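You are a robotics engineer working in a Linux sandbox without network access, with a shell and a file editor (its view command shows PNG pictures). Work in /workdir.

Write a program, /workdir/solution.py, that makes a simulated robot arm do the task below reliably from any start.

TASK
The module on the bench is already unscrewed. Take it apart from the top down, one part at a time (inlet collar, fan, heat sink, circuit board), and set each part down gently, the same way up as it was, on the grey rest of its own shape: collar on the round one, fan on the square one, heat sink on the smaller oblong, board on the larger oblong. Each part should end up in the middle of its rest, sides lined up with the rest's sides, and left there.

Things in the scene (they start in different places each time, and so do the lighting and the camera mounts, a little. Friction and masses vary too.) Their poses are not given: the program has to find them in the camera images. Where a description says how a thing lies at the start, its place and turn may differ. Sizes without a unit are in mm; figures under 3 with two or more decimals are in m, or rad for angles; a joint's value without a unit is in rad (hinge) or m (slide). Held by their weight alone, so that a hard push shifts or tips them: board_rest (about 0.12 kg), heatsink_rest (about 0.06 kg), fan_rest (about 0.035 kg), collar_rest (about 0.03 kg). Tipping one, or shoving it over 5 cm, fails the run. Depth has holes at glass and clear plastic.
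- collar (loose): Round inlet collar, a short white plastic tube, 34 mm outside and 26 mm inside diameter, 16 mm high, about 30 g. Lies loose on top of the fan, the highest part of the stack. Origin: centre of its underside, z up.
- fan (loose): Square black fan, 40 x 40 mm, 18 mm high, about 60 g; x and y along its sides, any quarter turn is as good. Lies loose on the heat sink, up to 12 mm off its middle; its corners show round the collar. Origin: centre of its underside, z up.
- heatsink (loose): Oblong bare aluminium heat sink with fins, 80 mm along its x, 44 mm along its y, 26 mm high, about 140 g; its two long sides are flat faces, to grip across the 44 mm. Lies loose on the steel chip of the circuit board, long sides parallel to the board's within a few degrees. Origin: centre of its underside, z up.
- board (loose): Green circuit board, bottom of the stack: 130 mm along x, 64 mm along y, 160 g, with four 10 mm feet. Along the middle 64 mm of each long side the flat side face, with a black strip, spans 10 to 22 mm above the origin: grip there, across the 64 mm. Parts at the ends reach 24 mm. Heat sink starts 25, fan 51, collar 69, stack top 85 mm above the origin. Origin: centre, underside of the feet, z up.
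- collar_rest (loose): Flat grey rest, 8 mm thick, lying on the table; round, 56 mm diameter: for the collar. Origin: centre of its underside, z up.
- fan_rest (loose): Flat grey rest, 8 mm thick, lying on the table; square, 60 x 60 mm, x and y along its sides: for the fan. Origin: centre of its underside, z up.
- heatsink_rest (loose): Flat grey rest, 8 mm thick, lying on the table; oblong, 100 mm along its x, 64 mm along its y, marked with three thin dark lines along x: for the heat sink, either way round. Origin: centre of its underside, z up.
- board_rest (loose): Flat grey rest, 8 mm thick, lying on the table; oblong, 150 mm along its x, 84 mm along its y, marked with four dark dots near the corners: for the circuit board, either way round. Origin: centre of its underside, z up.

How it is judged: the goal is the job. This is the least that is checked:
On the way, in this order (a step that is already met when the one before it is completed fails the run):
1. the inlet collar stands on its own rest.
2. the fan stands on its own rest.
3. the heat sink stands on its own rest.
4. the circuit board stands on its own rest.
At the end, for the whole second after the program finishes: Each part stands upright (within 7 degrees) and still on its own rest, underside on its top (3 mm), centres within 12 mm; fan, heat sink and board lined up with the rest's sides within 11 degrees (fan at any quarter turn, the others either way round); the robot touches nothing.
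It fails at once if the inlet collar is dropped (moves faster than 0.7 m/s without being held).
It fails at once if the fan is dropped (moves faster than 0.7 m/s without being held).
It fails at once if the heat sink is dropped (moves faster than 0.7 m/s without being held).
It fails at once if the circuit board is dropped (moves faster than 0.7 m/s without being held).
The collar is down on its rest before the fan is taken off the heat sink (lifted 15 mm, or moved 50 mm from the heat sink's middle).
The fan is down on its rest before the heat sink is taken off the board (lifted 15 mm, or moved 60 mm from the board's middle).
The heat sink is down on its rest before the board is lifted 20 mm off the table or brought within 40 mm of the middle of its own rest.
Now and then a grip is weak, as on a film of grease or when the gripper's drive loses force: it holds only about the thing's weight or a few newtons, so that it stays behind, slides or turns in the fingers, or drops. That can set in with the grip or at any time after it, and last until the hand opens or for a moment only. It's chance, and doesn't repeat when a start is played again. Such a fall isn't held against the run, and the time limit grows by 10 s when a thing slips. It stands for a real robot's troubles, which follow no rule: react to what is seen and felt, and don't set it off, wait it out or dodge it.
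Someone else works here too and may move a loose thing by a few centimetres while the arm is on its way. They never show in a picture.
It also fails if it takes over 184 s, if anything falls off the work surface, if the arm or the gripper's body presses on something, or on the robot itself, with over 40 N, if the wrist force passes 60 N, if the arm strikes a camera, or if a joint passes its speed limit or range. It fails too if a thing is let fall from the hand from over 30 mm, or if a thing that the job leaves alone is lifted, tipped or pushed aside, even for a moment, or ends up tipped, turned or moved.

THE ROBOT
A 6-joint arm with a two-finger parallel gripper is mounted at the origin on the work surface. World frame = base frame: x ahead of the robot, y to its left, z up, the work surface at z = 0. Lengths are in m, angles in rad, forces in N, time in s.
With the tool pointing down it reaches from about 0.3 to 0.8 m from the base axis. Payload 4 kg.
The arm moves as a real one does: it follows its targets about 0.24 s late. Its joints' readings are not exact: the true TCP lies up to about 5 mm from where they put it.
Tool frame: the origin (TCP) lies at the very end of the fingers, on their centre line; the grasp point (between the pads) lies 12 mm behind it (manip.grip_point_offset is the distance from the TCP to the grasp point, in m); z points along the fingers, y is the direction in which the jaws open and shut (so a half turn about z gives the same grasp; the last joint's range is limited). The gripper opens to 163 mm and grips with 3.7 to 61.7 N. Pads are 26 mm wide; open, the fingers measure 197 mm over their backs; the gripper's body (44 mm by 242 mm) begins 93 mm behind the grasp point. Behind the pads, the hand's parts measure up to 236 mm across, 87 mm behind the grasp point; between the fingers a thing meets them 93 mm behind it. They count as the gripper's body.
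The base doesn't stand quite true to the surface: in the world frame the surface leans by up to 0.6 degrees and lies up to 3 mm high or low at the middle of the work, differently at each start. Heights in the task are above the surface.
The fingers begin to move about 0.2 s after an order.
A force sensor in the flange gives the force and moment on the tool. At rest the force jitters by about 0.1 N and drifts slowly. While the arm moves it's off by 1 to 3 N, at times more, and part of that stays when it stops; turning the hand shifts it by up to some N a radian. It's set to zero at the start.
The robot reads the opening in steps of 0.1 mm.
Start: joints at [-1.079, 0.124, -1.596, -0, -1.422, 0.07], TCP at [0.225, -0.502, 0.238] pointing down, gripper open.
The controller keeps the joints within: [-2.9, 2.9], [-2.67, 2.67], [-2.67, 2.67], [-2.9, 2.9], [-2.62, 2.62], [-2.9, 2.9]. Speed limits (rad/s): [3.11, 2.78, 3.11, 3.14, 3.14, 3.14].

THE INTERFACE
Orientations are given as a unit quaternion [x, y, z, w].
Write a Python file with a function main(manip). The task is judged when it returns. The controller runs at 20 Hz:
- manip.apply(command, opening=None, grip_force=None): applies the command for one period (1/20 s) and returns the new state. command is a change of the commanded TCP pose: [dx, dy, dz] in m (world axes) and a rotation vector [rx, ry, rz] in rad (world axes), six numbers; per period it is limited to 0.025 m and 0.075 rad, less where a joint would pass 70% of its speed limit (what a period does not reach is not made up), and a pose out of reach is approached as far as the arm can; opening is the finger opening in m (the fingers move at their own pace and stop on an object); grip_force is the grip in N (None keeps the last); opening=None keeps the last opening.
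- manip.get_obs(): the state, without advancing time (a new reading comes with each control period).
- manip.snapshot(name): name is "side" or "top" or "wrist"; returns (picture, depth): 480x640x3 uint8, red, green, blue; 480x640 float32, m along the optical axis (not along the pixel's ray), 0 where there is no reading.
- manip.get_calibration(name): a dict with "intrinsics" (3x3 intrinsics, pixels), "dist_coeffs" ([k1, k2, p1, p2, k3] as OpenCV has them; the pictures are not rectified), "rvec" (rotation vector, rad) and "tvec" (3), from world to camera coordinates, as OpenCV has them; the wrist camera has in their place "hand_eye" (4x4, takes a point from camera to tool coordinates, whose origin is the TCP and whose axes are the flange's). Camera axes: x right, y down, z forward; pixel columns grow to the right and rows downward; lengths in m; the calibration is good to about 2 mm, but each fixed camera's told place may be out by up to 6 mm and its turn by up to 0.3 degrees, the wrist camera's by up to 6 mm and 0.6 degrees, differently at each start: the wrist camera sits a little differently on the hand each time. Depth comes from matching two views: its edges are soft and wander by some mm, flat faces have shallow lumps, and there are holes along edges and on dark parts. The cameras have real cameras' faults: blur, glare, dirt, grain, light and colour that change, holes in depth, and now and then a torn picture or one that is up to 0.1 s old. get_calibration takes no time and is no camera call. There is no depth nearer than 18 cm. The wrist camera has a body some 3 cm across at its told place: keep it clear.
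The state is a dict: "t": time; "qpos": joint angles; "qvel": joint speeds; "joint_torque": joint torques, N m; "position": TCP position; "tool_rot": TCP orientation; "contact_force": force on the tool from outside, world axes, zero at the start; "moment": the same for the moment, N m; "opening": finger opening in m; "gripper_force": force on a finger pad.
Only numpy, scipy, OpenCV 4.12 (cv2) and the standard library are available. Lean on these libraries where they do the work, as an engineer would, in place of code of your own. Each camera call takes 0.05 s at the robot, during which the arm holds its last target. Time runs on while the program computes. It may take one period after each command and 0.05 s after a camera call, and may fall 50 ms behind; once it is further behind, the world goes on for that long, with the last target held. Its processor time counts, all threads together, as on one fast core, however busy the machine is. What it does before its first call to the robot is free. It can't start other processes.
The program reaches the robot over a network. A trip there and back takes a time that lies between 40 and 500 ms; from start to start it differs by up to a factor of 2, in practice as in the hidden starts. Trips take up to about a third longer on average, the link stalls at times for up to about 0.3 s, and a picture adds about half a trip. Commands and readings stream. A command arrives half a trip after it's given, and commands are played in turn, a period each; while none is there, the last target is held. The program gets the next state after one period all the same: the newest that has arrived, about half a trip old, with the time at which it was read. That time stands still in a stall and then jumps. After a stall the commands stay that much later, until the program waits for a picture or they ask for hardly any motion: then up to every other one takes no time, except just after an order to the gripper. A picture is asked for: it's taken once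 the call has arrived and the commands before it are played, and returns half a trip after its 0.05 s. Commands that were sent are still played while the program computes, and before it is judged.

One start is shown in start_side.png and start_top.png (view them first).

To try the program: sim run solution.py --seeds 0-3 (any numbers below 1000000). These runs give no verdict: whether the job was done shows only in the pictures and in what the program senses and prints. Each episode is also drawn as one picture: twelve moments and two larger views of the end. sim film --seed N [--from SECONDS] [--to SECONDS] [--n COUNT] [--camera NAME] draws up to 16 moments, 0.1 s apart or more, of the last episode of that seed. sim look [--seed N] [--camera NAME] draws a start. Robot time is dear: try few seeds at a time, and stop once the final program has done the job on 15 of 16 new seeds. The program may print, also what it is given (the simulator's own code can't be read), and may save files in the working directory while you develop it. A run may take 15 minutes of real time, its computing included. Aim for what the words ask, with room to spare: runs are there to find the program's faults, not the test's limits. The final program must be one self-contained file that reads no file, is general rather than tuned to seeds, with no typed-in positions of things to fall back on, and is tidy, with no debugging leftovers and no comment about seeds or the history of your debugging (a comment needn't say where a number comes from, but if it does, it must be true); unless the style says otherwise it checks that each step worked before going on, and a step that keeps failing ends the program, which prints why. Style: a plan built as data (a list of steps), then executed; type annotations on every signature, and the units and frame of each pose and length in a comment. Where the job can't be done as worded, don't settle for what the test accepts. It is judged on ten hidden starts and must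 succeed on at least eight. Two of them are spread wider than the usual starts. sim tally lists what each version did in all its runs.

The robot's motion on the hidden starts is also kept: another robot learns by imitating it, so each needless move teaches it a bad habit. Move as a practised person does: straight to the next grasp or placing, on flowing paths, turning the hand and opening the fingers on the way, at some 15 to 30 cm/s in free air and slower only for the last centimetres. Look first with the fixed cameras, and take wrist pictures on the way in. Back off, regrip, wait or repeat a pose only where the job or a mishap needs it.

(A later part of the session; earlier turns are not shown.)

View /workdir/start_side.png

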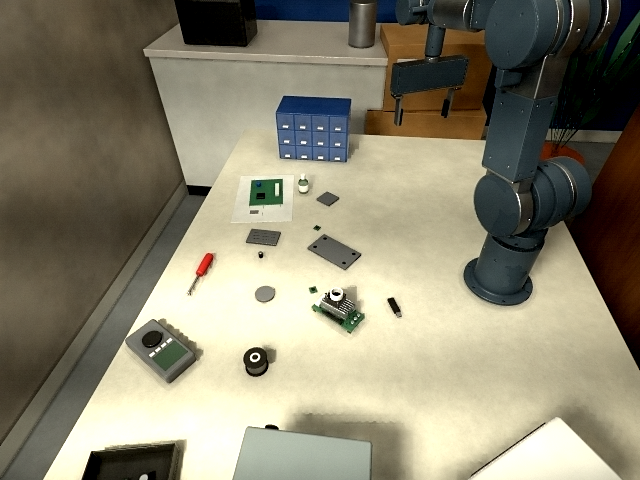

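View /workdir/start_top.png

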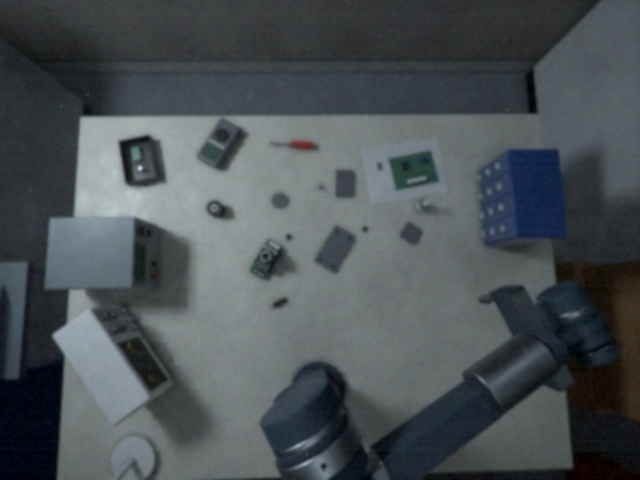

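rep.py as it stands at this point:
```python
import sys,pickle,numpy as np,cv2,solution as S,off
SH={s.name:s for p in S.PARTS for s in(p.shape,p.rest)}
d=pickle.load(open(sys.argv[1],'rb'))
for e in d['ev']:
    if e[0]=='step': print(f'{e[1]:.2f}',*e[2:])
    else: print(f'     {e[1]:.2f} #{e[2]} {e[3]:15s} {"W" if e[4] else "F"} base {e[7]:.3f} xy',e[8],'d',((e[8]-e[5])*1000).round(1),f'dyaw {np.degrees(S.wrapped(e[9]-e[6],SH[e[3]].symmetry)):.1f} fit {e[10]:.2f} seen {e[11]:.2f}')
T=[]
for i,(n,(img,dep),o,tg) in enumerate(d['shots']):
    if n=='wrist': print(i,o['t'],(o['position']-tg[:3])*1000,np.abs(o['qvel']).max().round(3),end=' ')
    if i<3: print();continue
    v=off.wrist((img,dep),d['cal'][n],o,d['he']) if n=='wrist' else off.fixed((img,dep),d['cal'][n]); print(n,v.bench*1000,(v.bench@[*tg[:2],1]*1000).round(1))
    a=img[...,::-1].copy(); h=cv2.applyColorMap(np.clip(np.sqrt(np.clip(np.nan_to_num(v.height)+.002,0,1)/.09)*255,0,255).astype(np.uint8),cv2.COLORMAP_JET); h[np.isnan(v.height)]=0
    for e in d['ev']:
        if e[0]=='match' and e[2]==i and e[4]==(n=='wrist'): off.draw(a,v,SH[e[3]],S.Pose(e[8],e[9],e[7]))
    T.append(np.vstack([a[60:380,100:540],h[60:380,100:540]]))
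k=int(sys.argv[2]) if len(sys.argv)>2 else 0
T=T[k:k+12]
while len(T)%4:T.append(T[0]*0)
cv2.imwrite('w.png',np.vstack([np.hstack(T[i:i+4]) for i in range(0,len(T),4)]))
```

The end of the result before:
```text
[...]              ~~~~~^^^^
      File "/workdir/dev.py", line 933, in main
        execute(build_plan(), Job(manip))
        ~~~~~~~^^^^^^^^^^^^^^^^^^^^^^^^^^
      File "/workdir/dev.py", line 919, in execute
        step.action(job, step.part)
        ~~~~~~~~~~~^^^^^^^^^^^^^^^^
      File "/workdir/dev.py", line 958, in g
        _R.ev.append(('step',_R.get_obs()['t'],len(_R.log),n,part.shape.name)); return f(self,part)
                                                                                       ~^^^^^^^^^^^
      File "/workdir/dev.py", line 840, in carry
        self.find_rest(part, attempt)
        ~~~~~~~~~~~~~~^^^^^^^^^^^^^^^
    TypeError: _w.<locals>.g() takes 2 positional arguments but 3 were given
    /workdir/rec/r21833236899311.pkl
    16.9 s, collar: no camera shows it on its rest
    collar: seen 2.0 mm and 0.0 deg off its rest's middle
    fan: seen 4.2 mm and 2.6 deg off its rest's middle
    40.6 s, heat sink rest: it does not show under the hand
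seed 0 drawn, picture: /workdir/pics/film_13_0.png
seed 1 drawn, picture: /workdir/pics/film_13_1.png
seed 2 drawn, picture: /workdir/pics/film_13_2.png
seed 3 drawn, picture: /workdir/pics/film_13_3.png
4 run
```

```bash
cd /workdir; ls -la rec; rm rec/r21833267799379.pkl; python3 rep.py rec/r21833236899311.pkl; cat > t.py <<'E'
import pickle,numpy as np,solution as S,off
d=pickle.load(open('rec/r21833229836962.pkl','rb'))
for e in d['ev']:
    if e[0]=='match' and e[3]=='heat sink' and e[1]>24:
        n,im,o,tg=d['shots'][e[2]]; v=off.wrist(im,d['cal'][n],o,d['he']); P=S.apart_from(v.surface(),S.HEAT_SINK.shape,S.Pose(e[8],e[9]),.007)
        L=np.c_[S.turned(P[:,:2]-e[8],-e[9]),P[:,2]]; print(o['position'],(L[(abs(L[:,0])<.03)&(abs(L[:,1])<.06)&(L[:,2]>.03)]*1000).round().T)
d=pickle.load(open('rec/r21833236899311.pkl','rb'))
for c,op,f,o,tg in d['log']:
    if 7<o['t']<8.2: print(o['t'],o['position'],o['opening'])
E
python3 t.py
```

View /workdir/w.png

```text
total 191024
drwxr-xr-x 2 agent agent     4096 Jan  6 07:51 .
drwxr-xr-x 5 agent agent     4096 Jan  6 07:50 ..
-rw-r--r-- 1 agent agent 21807136 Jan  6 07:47 r21647485584523.pkl
-rw-r--r-- 1 agent agent 26168015 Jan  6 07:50 r21833229836962.pkl
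-rw-r--r-- 1 agent agent 34869157 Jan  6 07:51 r21833236899311.pkl
-rw-r--r-- 1 agent agent 67108864 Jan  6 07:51 r21833267799379.pkl
-rw-r--r-- 1 agent agent 45641264 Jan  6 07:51 r21833269358139.pkl
0.00 0 survey collar
     1.26 #2 fan             F base 0.051 xy [ 0.41  -0.183] d [-2.   3.7] dyaw 9.0 fit 0.88 seen 0.61
     1.26 #2 fan             F base 0.051 xy [0.433 0.566] d [ 19.3 -13. ] dyaw -1.6 fit 0.64 seen 0.08
     1.26 #2 heat sink       F base 0.025 xy [ 0.409 -0.185] d [-2.8  2. ] dyaw 2.0 fit 0.59 seen 0.57
1.58 0 reach collar
     4.13 #3 collar          W base 0.069 xy [ 0.411 -0.174] d [1.1 8.9] dyaw 0.0 fit 0.96 seen 0.46
     4.13 #3 fan             W base 0.051 xy [ 0.413 -0.175] d [3.5 8.1] dyaw -8.2 fit 0.91 seen 0.24
     4.13 #3 collar rest     W base 0.000 xy [0.417 0.296] d [0. 0.] dyaw 0.0 fit 0.00 seen 0.00
4.13 42 grasp collar
5.88 77 carry collar
     9.22 #4 collar rest     W base 0.000 xy [0.404 0.323] d [-13.5  26.8] dyaw 0.0 fit 0.93 seen 0.29
9.22 135 set_down collar
12.78 206 reach fan
     16.07 #5 fan             W base 0.051 xy [ 0.411 -0.178] d [-2.  -2.8] dyaw -0.9 fit 0.92 seen 0.47
     16.07 #5 heat sink       W base 0.025 xy [ 0.413 -0.197] d [  4.7 -12.3] dyaw -90.0 fit 0.52 seen 0.51
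     16.07 #5 fan rest        W base 0.000 xy [0.636 0.164] d [0. 0.] dyaw 40.0 fit 0.00 seen 0.00
16.07 263 confirm collar
     16.07 #5 collar rest     W base 0.000 xy [0.404 0.323] d [0. 0.] dyaw 0.0 fit 0.00 seen 0.00
     16.51 #6 collar rest     F base 0.000 xy [0.404 0.319] d [ 0.3 -3.6] dyaw 0.0 fit 0.92 seen 0.56
     16.51 #6 collar          F base 0.008 xy [0.405 0.32 ] d [0.4 1.2] dyaw 0.0 fit 0.17 seen 0.60
     16.94 #7 collar rest     F base 0.000 xy [0.405 0.316] d [ 0.7 -6.5] dyaw 0.0 fit 0.88 seen 0.44
     16.94 #7 collar          F base 0.008 xy [0.406 0.314] d [ 1.8 -1.9] dyaw 0.0 fit 0.08 seen 0.78
16.94 263 reach collar
     19.95 #8 collar          W base 0.008 xy [0.405 0.324] d [0.7 1.6] dyaw 0.0 fit 0.96 seen 0.46
     19.95 #8 collar rest     W base 0.000 xy [0.404 0.323] d [-0.2 -0.2] dyaw 0.0 fit 0.97 seen 0.61
     19.95 #8 collar          W base 0.008 xy [0.405 0.324] d [0.9 1.8] dyaw 0.0 fit 0.97 seen 0.46
19.95 314 reach fan
     23.00 #9 fan             W base 0.051 xy [ 0.412 -0.18 ] d [ 0.8 -1.7] dyaw 0.9 fit 0.91 seen 0.47
     23.00 #9 heat sink       W base 0.025 xy [ 0.411 -0.179] d [2.2 5.4] dyaw -4.0 fit 0.87 seen 0.28
     23.00 #9 fan rest        W base 0.000 xy [0.636 0.164] d [0. 0.] dyaw 40.0 fit 0.00 seen 0.00
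23.00 366 confirm collar
     23.00 #9 collar rest     W base 0.000 xy [0.404 0.323] d [0. 0.] dyaw 0.0 fit 0.00 seen 0.00
     23.43 #10 collar rest     F base 0.000 xy [0.404 0.319] d [ 0.5 -3.7] dyaw 0.0 fit 0.90 seen 0.61
     23.43 #10 collar          F base 0.008 xy [0.406 0.321] d [1.6 2.2] dyaw 0.0 fit 0.24 seen 0.59
     23.88 #11 collar rest     F base 0.000 xy [0.407 0.314] d [ 2.9 -8.8] dyaw 0.0 fit 0.93 seen 0.45
     23.88 #11 collar          F base 0.008 xy [0.408 0.316] d [1.9 1.8] dyaw 0.0 fit 0.03 seen 0.86
23.88 366 grasp fan
26.93 427 carry fan
     29.88 #12 fan rest        W base 0.000 xy [0.635 0.173] d [-1.  9.] dyaw -4.8 fit 0.96 seen 0.34
29.88 477 set_down fan
32.58 531 reach heat sink
     35.57 #13 heat sink       W base 0.025 xy [ 0.409 -0.179] d [-2. -0.] dyaw 0.1 fit 0.87 seen 0.73
     35.57 #13 board           W base 0.000 xy [ 0.41  -0.181] d [-1.9  6.2] dyaw -2.4 fit 0.87 seen 0.56
     35.57 #13 heat sink rest  W base 0.000 xy [ 0.668 -0.028] d [-6.  6.] dyaw -3.4 fit 0.94 seen 0.14
35.57 582 confirm fan
     35.57 #13 fan rest        W base 0.000 xy [0.635 0.173] d [0. 0.] dyaw -30.0 fit 0.00 seen 0.00
     36.01 #14 fan rest        F base 0.000 xy [0.635 0.163] d [ 0.3 -9.8] dyaw -0.8 fit 0.65 seen 0.47
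     36.01 #14 fan             F base 0.008 xy [0.636 0.168] d [0.3 4.2] dyaw 2.6 fit 0.84 seen 0.50
36.01 582 grasp heat sink
37.86 619 carry heat sink
     40.59 #15 heat sink rest  W base 0.000 xy [ 0.672 -0.021] d [-2.7 12.5] dyaw -4.0 fit 0.93 seen 0.06
0 0.3167 [-0.009  0.    -0.003] 0.003 


3 4.1333 [-0.315 -1.298  1.081] 0.011 wrist [10.836  8.356 -8.059] -5.2
4 9.225 [ 0.276 -1.545  1.332] 0.015 wrist [ 12.47    6.298 -10.145] -3.1
5 16.0667 [0.284 0.827 1.201] 0.014 wrist [12.863  6.394 -8.859] -4.7
side [10.858 -2.73  -5.145] -0.2
top [ 9.23  -0.532 -8.802] -4.9
8 19.95 [ 0.736 -1.171  1.284] 0.014 wrist [ 12.245   6.194 -10.024] -3.1
9 23.0 [0.084 0.716 1.026] 0.012 wrist [14.186  5.78  -9.158] -4.4
side [10.738 -2.73  -5.2  ] -0.3
top [ 9.816 -0.428 -8.993] -4.9
12 29.875 [-0.04  -1.331  1.568] 0.016 wrist [ 1.915  4.733 -3.551] -1.6
13 35.5667 [1.316 0.356 1.964] 0.022 wrist [ 0.255  0.643 -5.5  ] -5.5
side [10.817 -2.769 -5.155] -0.2
15 40.5917 [-0.231 -1.598  1.755] 0.025 wrist [ 2.793  7.23  -4.057] -2.5
[0.562 0.188 0.093] [[ -2. -28.  -4.  -5.  -4.  -5.  -6.]
 [ 37.  40. -33. -32. -33. -32. -32.]
 [ 85.  42.  93.  95.  96.  96.  97.]]
[0.563 0.183 0.094] [[ -9. -12. -11. -10. -13. -11. -12. -13.]
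 [-35. -35. -36. -36. -35. -35. -35. -35.]
 [ 92.  92.  94.  95.  92.  95.  95.  96.]]
[0.563 0.184 0.096] [[  9.  -9. -10.  -9.  -8. -10. -12. -11.]
 [-36. -36. -35. -36. -37. -36. -36. -35.]
 [ 94.  95.  95.  97.  98.  98.  98.  99.]]
[0.563 0.185 0.096] [[  8.  10.  -6.  -7.  -8. -14.  -9.  -8.  -8. -11. -10. -11.]
 [-47. -34.  35.  34. -35.  35. -33. -34. -35. -34. -35. -34.]
 [ 59.  95.  95.  90.  96.  82.  95.  98.  99.  95.  98.  99.]]
[0.563 0.185 0.095] [[ -7. -11. -10.  -8.  -7. -10.  -9. -10.]
 [-35.  34. -34. -35. -35. -34. -34. -34.]
 [ 95.  84.  93.  96.  96.  93.  97.  98.]]
7.0333 [ 0.414 -0.138  0.095] 0.03422
7.0833 [ 0.413 -0.127  0.095] 0.03422
7.125 [ 0.413 -0.117  0.095] 0.03422
7.1833 [ 0.413 -0.103  0.094] 0.03422
7.225 [ 0.413 -0.092  0.094] 0.03422
7.2833 [ 0.413 -0.077  0.093] 0.03422
7.3333 [ 0.413 -0.064  0.092] 0.03422
7.3833 [ 0.412 -0.051  0.091] 0.03422
7.4333 [ 0.412 -0.038  0.091] 0.03422
7.4833 [ 0.412 -0.025  0.09 ] 0.03422
7.525 [ 0.412 -0.014  0.089] 0.03422
7.5833 [0.412 0.001 0.088] 0.03422
7.6333 [0.413 0.014 0.088] 0.03422
7.6833 [0.412 0.027 0.088] 0.03422
7.725 [0.412 0.038 0.086] 0.03422
7.7833 [0.41  0.053 0.085] 0.03422
7.8333 [0.41  0.066 0.083] 0.03422
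7.8833 [0.41  0.079 0.082] 0.03422
7.9333 [0.41  0.092 0.082] 0.03422
7.9833 [0.41  0.106 0.081] 0.03422
8.025 [0.41  0.116 0.08 ] 0.03422
8.0833 [0.41  0.132 0.08 ] 0.03422
8.1333 [0.41  0.145 0.079] 0.03422
8.1833 [0.41  0.158 0.078] 0.03422
```

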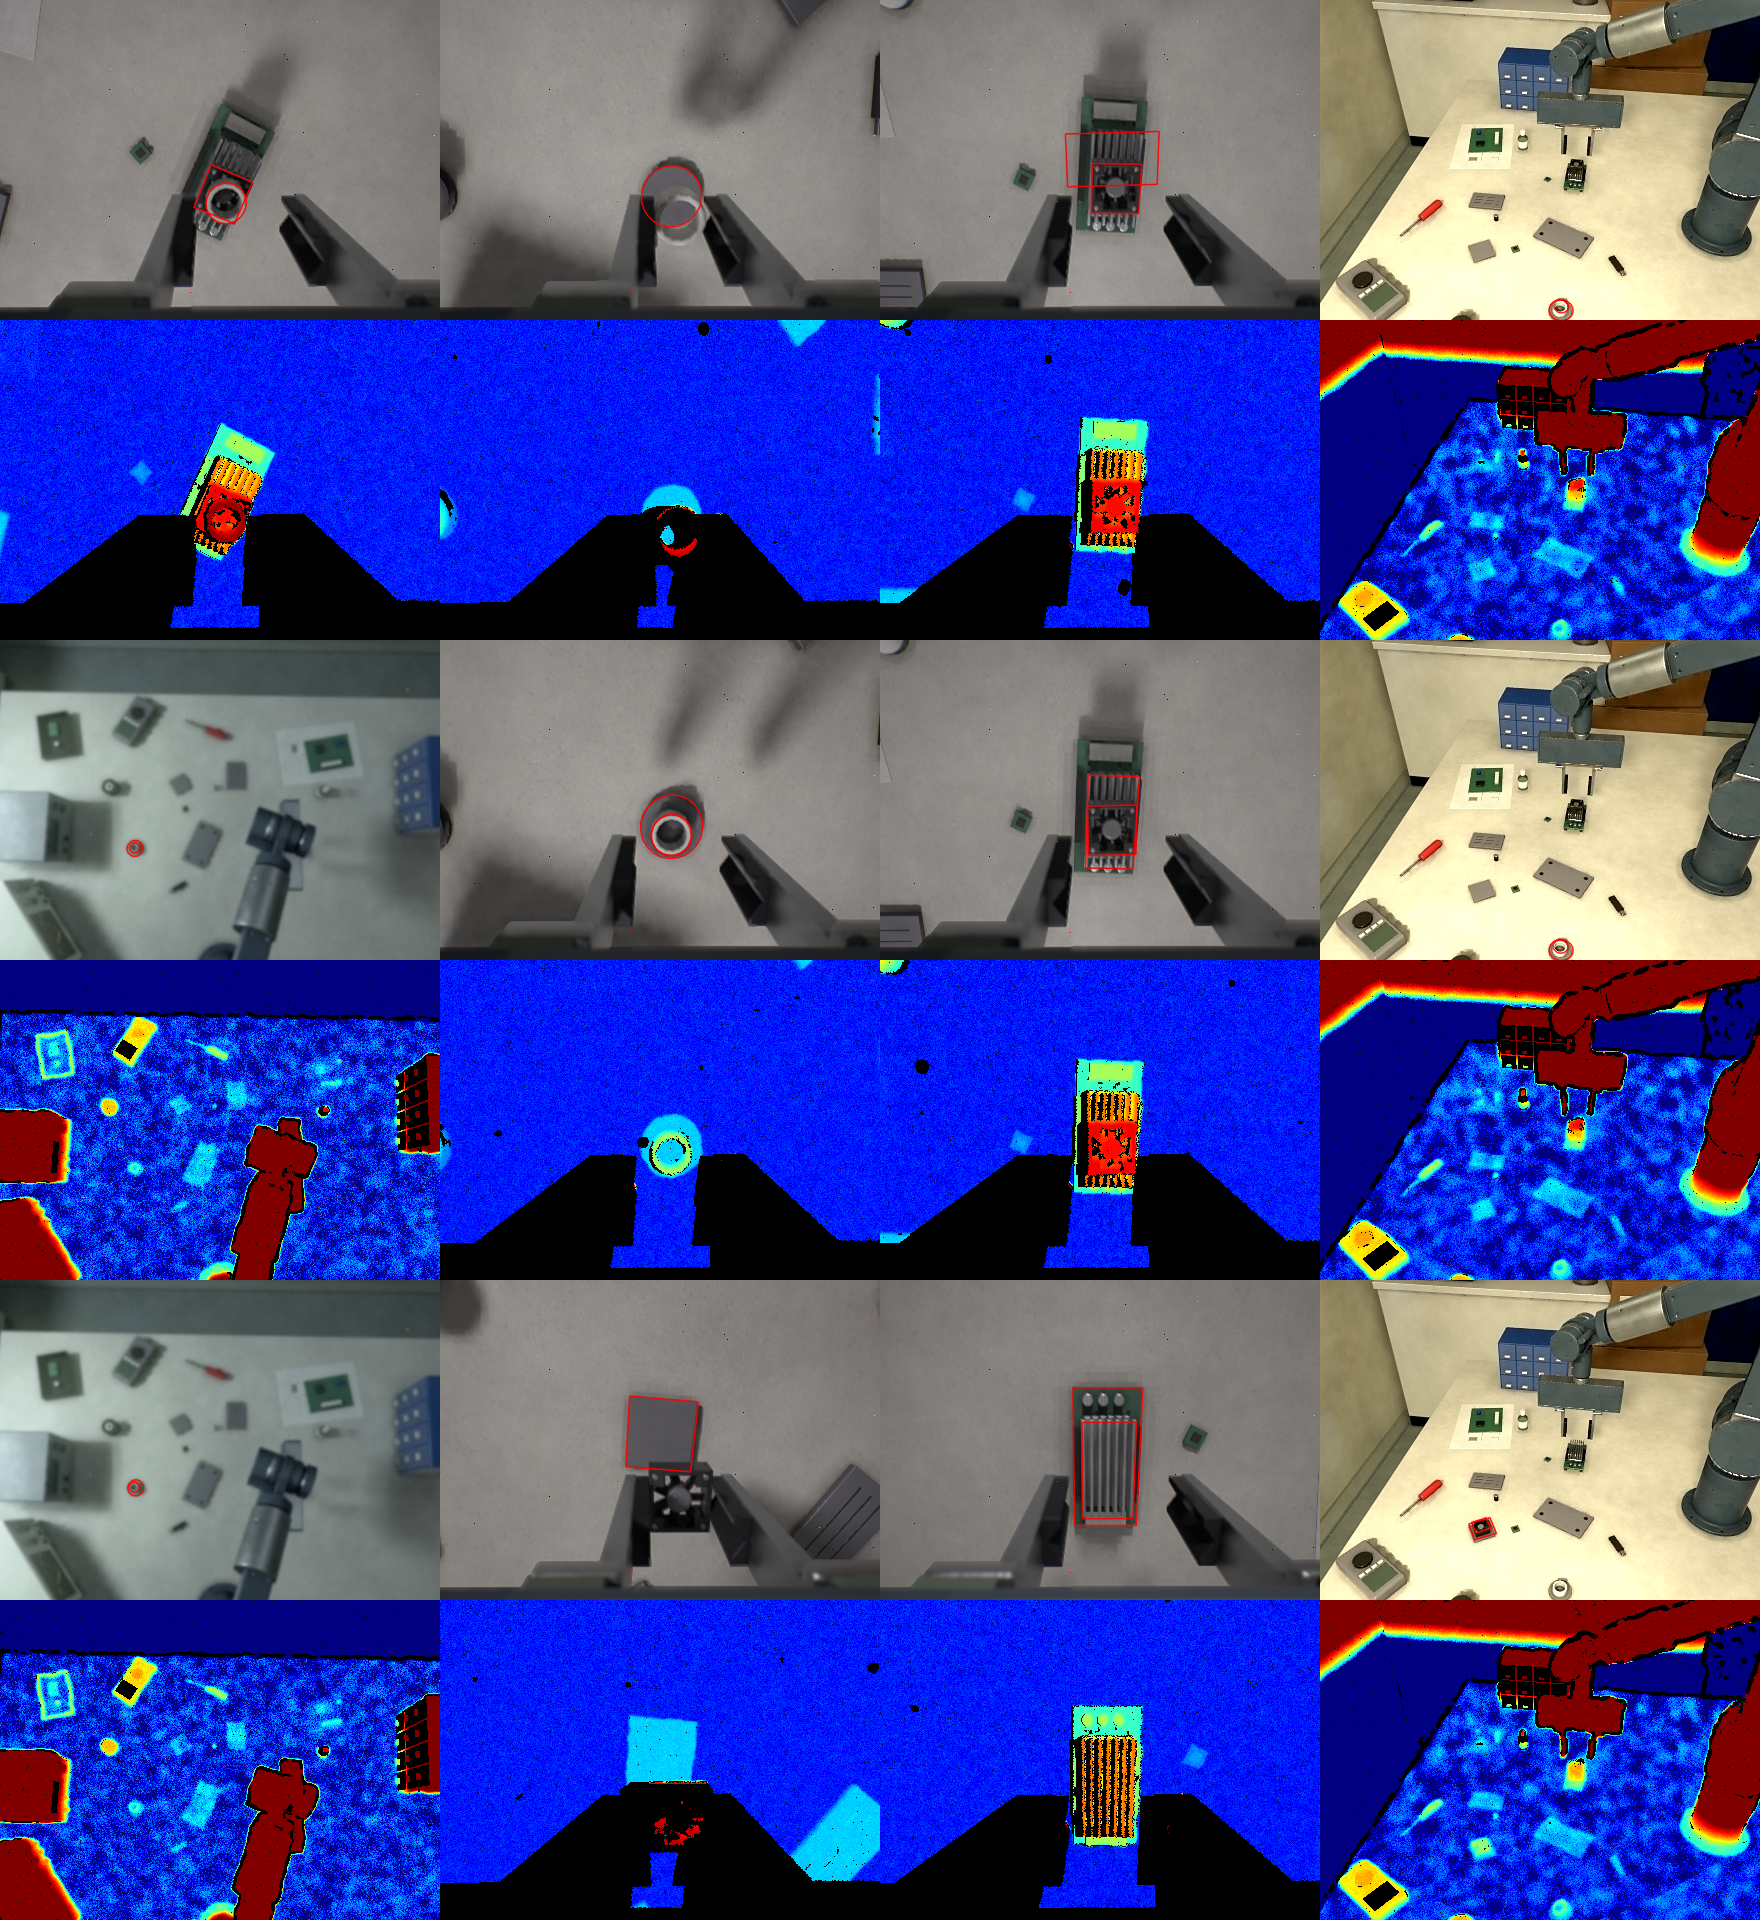

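```bash
cd /workdir; cat > t.py <<'E'
import pickle,glob,cv2,numpy as np,solution as S,off
from dataclasses import replace
SH={s.name:s for p in S.PARTS for s in(p.shape,p.rest)}
d=pickle.load(open('rec/r21833236899311.pkl','rb'));T=[]
for i,sh,base,xy in((5,S.HEAT_SINK.shape,.025,(.411,-.179)),(9,S.HEAT_SINK.shape,.025,(.411,-.179)),(13,S.HEAT_SINK.shape,.025,(.411,-.179)),(15,S.HEAT_SINK.rest,0,(.672,-.021))):
    n,im,o,tg=d['shots'][i]; v=off.wrist(im,d['cal'][n],o,d['he']); F=S.Face(v,sh,base)
    T.append(cv2.resize((F._sample(np.array(xy),tg[3],S.lattice(.07,.07,.001))*127+128).astype(np.uint8),None,fx=3,fy=3))
cv2.imwrite('w.png',np.hstack(T))
for f in sorted(glob.glob('rec/*')):
    d=pickle.load(open(f,'rb')); E=[e for e in d['ev'] if e[0]=='match']
    for e in E:
        if not e[4] and 'rest' in e[3] and e[11]>.3 and e[1]>3:
            n,im,o,tg=d['shots'][e[2]]; v=off.fixed(im,d['cal'][n]); p=[p for p in S.PARTS if p.rest.name==e[3]][0]; r=[]
            for b in (.007,.009,.011,.012):
                m=S.best_match(v,replace(p.shape,below=b),S.Pose(e[8],e[9],.008),.03); r.append('%.2f/%.2f/%.1f'%(m.fit,m.seen,1000*np.linalg.norm(m.pose.xy-e[8])))
            print(f[-10:],n,e[3],round(e[10],2),r)
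E
python3 t.py; python3 rep.py rec/r21833269358139.pkl | tail -48
```

```bash
cd /workdir; cp w.png w1.png; python3 t.py >/dev/null
```

View /workdir/w.png

```text
584523.pkl side fan rest 0.8 ['0.86/0.49/1.6', '0.85/0.62/1.2', '0.75/0.77/0.8', '0.70/0.82/0.6']
899311.pkl side collar rest 0.92 ['0.17/0.60/1.2', '0.32/0.66/2.2', '0.41/0.61/3.0', '0.46/0.55/3.2']
899311.pkl top collar rest 0.88 ['0.08/0.78/2.6', '0.24/0.53/2.5', '0.57/0.39/2.5', '0.67/0.45/2.4']
899311.pkl side collar rest 0.9 ['0.24/0.59/2.7', '0.47/0.61/2.5', '0.60/0.62/2.5', '0.63/0.55/2.5']
899311.pkl top collar rest 0.93 ['0.03/0.86/2.6', '0.16/0.58/2.6', '0.47/0.42/2.2', '0.57/0.44/2.0']
899311.pkl side fan rest 0.65 ['0.84/0.50/4.2', '0.79/0.46/3.6', '0.67/0.59/2.5', '0.61/0.71/2.0']
358139.pkl side fan rest 0.89 ['0.64/0.48/6.3', '0.81/0.51/5.4', '0.83/0.52/5.0', '0.80/0.52/4.9']
358139.pkl side fan rest 0.87 ['0.77/0.58/5.8', '0.85/0.59/5.1', '0.82/0.45/4.3', '0.79/0.51/4.8']
358139.pkl side fan rest 0.88 ['0.53/0.59/5.1', '0.75/0.69/4.9', '0.79/0.49/4.6', '0.77/0.40/3.9']
358139.pkl side fan rest 0.85 ['0.53/0.55/5.3', '0.77/0.51/4.6', '0.82/0.51/3.9', '0.80/0.55/3.5']
358139.pkl side fan rest 0.87 ['0.55/0.51/6.2', '0.78/0.59/5.7', '0.81/0.45/4.7', '0.79/0.44/4.2']
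358139.pkl top heat sink rest 0.84 ['0.02/0.82/9.9', '0.08/0.66/8.3', '0.29/0.63/1.9', '0.44/0.73/3.7']
29.47 487 confirm fan
     29.47 #13 fan rest        W base 0.000 xy [0.472 0.315] d [-7.1 -7.4] dyaw 7.3 fit 0.43 seen 0.00
     29.81 #14 fan rest        F base 0.000 xy [0.482 0.315] d [ 3.  -7.8] dyaw 1.7 fit 0.85 seen 0.54
     29.81 #14 fan             F base 0.008 xy [0.482 0.32 ] d [0.4 5.3] dyaw -0.6 fit 0.53 seen 0.55
29.81 487 grasp heat sink
29.81 487 reach heat sink
     30.91 #15 heat sink       W base 0.025 xy [0.46  0.089] d [ 0.  -0.2] dyaw -0.3 fit 0.82 seen 0.76
     30.91 #15 board           W base 0.000 xy [0.457 0.089] d [-0.2 -0. ] dyaw -0.1 fit 0.85 seen 0.29
     30.91 #15 heat sink rest  W base 0.000 xy [ 0.457 -0.091] d [-57.8   0.4] dyaw 2.0 fit 0.43 seen 0.00
30.91 502 confirm fan
     30.91 #15 fan rest        W base 0.000 xy [0.478 0.316] d [-1.2 -6.7] dyaw 7.6 fit 0.43 seen 0.00
     31.24 #16 fan rest        F base 0.000 xy [0.48  0.315] d [ 1.5 -7.7] dyaw 1.2 fit 0.87 seen 0.48
     31.24 #16 fan             F base 0.008 xy [0.481 0.321] d [0.6 6.2] dyaw 1.6 fit 0.55 seen 0.51
31.24 502 grasp heat sink
32.99 537 carry heat sink
     35.74 #17 heat sink rest  W base 0.000 xy [ 0.517 -0.099] d [ 2.2 -7.3] dyaw 2.4 fit 0.94 seen 0.08
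35.74 585 set_down heat sink
38.29 636 reach board
     41.14 #18 board           W base 0.000 xy [0.457 0.09 ] d [-0.2  0.9] dyaw 0.8 fit 0.88 seen 0.62
     41.14 #18 board rest      W base 0.000 xy [0.454 0.09 ] d [-3.9 -6.2] dyaw 0.1 fit 0.76 seen 0.98
     41.14 #18 board           W base 0.008 xy [0.455 0.089] d [ 1.5 -0.2] dyaw 0.3 fit 0.50 seen 0.49
     41.14 #18 board rest      W base 0.000 xy [0.454 0.09 ] d [-3.9 -6.2] dyaw 0.1 fit 0.15 seen 0.98
41.14 686 confirm heat sink
     41.19 #18 heat sink rest  W base 0.000 xy [ 0.472 -0.071] d [-45.   27.9] dyaw -1.6 fit 0.43 seen 0.00
     41.53 #19 heat sink rest  F base 0.000 xy [ 0.516 -0.078] d [-0.5 21. ] dyaw 35.2 fit 0.28 seen 0.04
     41.88 #20 heat sink rest  F base 0.000 xy [ 0.517 -0.094] d [0.3 4.6] dyaw -6.3 fit 0.84 seen 0.49
     41.88 #20 heat sink       F base 0.008 xy [ 0.52  -0.097] d [ 2.7 -2.6] dyaw -2.7 fit 0.44 seen 0.73
0 0.2417 [ 0.004  0.003 -0.002] 0.002 


3 4.7667 [-0.418 -1.327  0.866] 0.018 wrist [-8.872  2.552  2.053] -1.8
4 9.45 [-0.262 -1.048  1.768] 0.021 wrist [-12.178   1.958   3.765] -2.4
5 13.9 [ 0.698  0.775 -0.008] 0.018 wrist [-17.527   0.567   4.277] -3.7
6 19.15 [ 0.247 -1.234  1.047] 0.015 wrist [-13.785  -4.374   5.908] -2.0
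7 25.1417 [0.184 1.319 0.405] 0.017 wrist [-17.025  -5.036   4.672] -3.6
side [-10.644  -1.607   2.013] -3.0
9 26.5833 [ 0.008 -0.001  0.419] 0.002 wrist [-14.317  -4.355   5.239] -1.7
side [-10.931  -1.635   1.934] -3.2
11 28.025 [-0.028 -0.395  0.107] 0.003 wrist [-14.449  -4.336   5.636] -1.4
side [-10.354  -2.012   1.946] -3.0
13 29.4667 [-0.07  -0.221 -0.028] 0.002 wrist [-14.087  -4.329   5.321] -1.5
side [-10.966  -2.186   2.238] -3.0
15 30.9083 [-0.028  0.584  0.45 ] 0.001 wrist [-14.101  -4.636   5.379] -1.5
side [-10.328  -1.881   1.882] -3.0
17 35.7417 [0.012 0.452 0.601] 0.02 wrist [-14.723   2.794   5.084] -2.5
18 41.1417 [ 0.447 -0.755  0.766] 0.017 wrist [-14.735  -4.571   5.073] -2.1
side [-10.829  -1.854   2.034] -3.1
top [-9.675  4.747  1.615] -2.4
```

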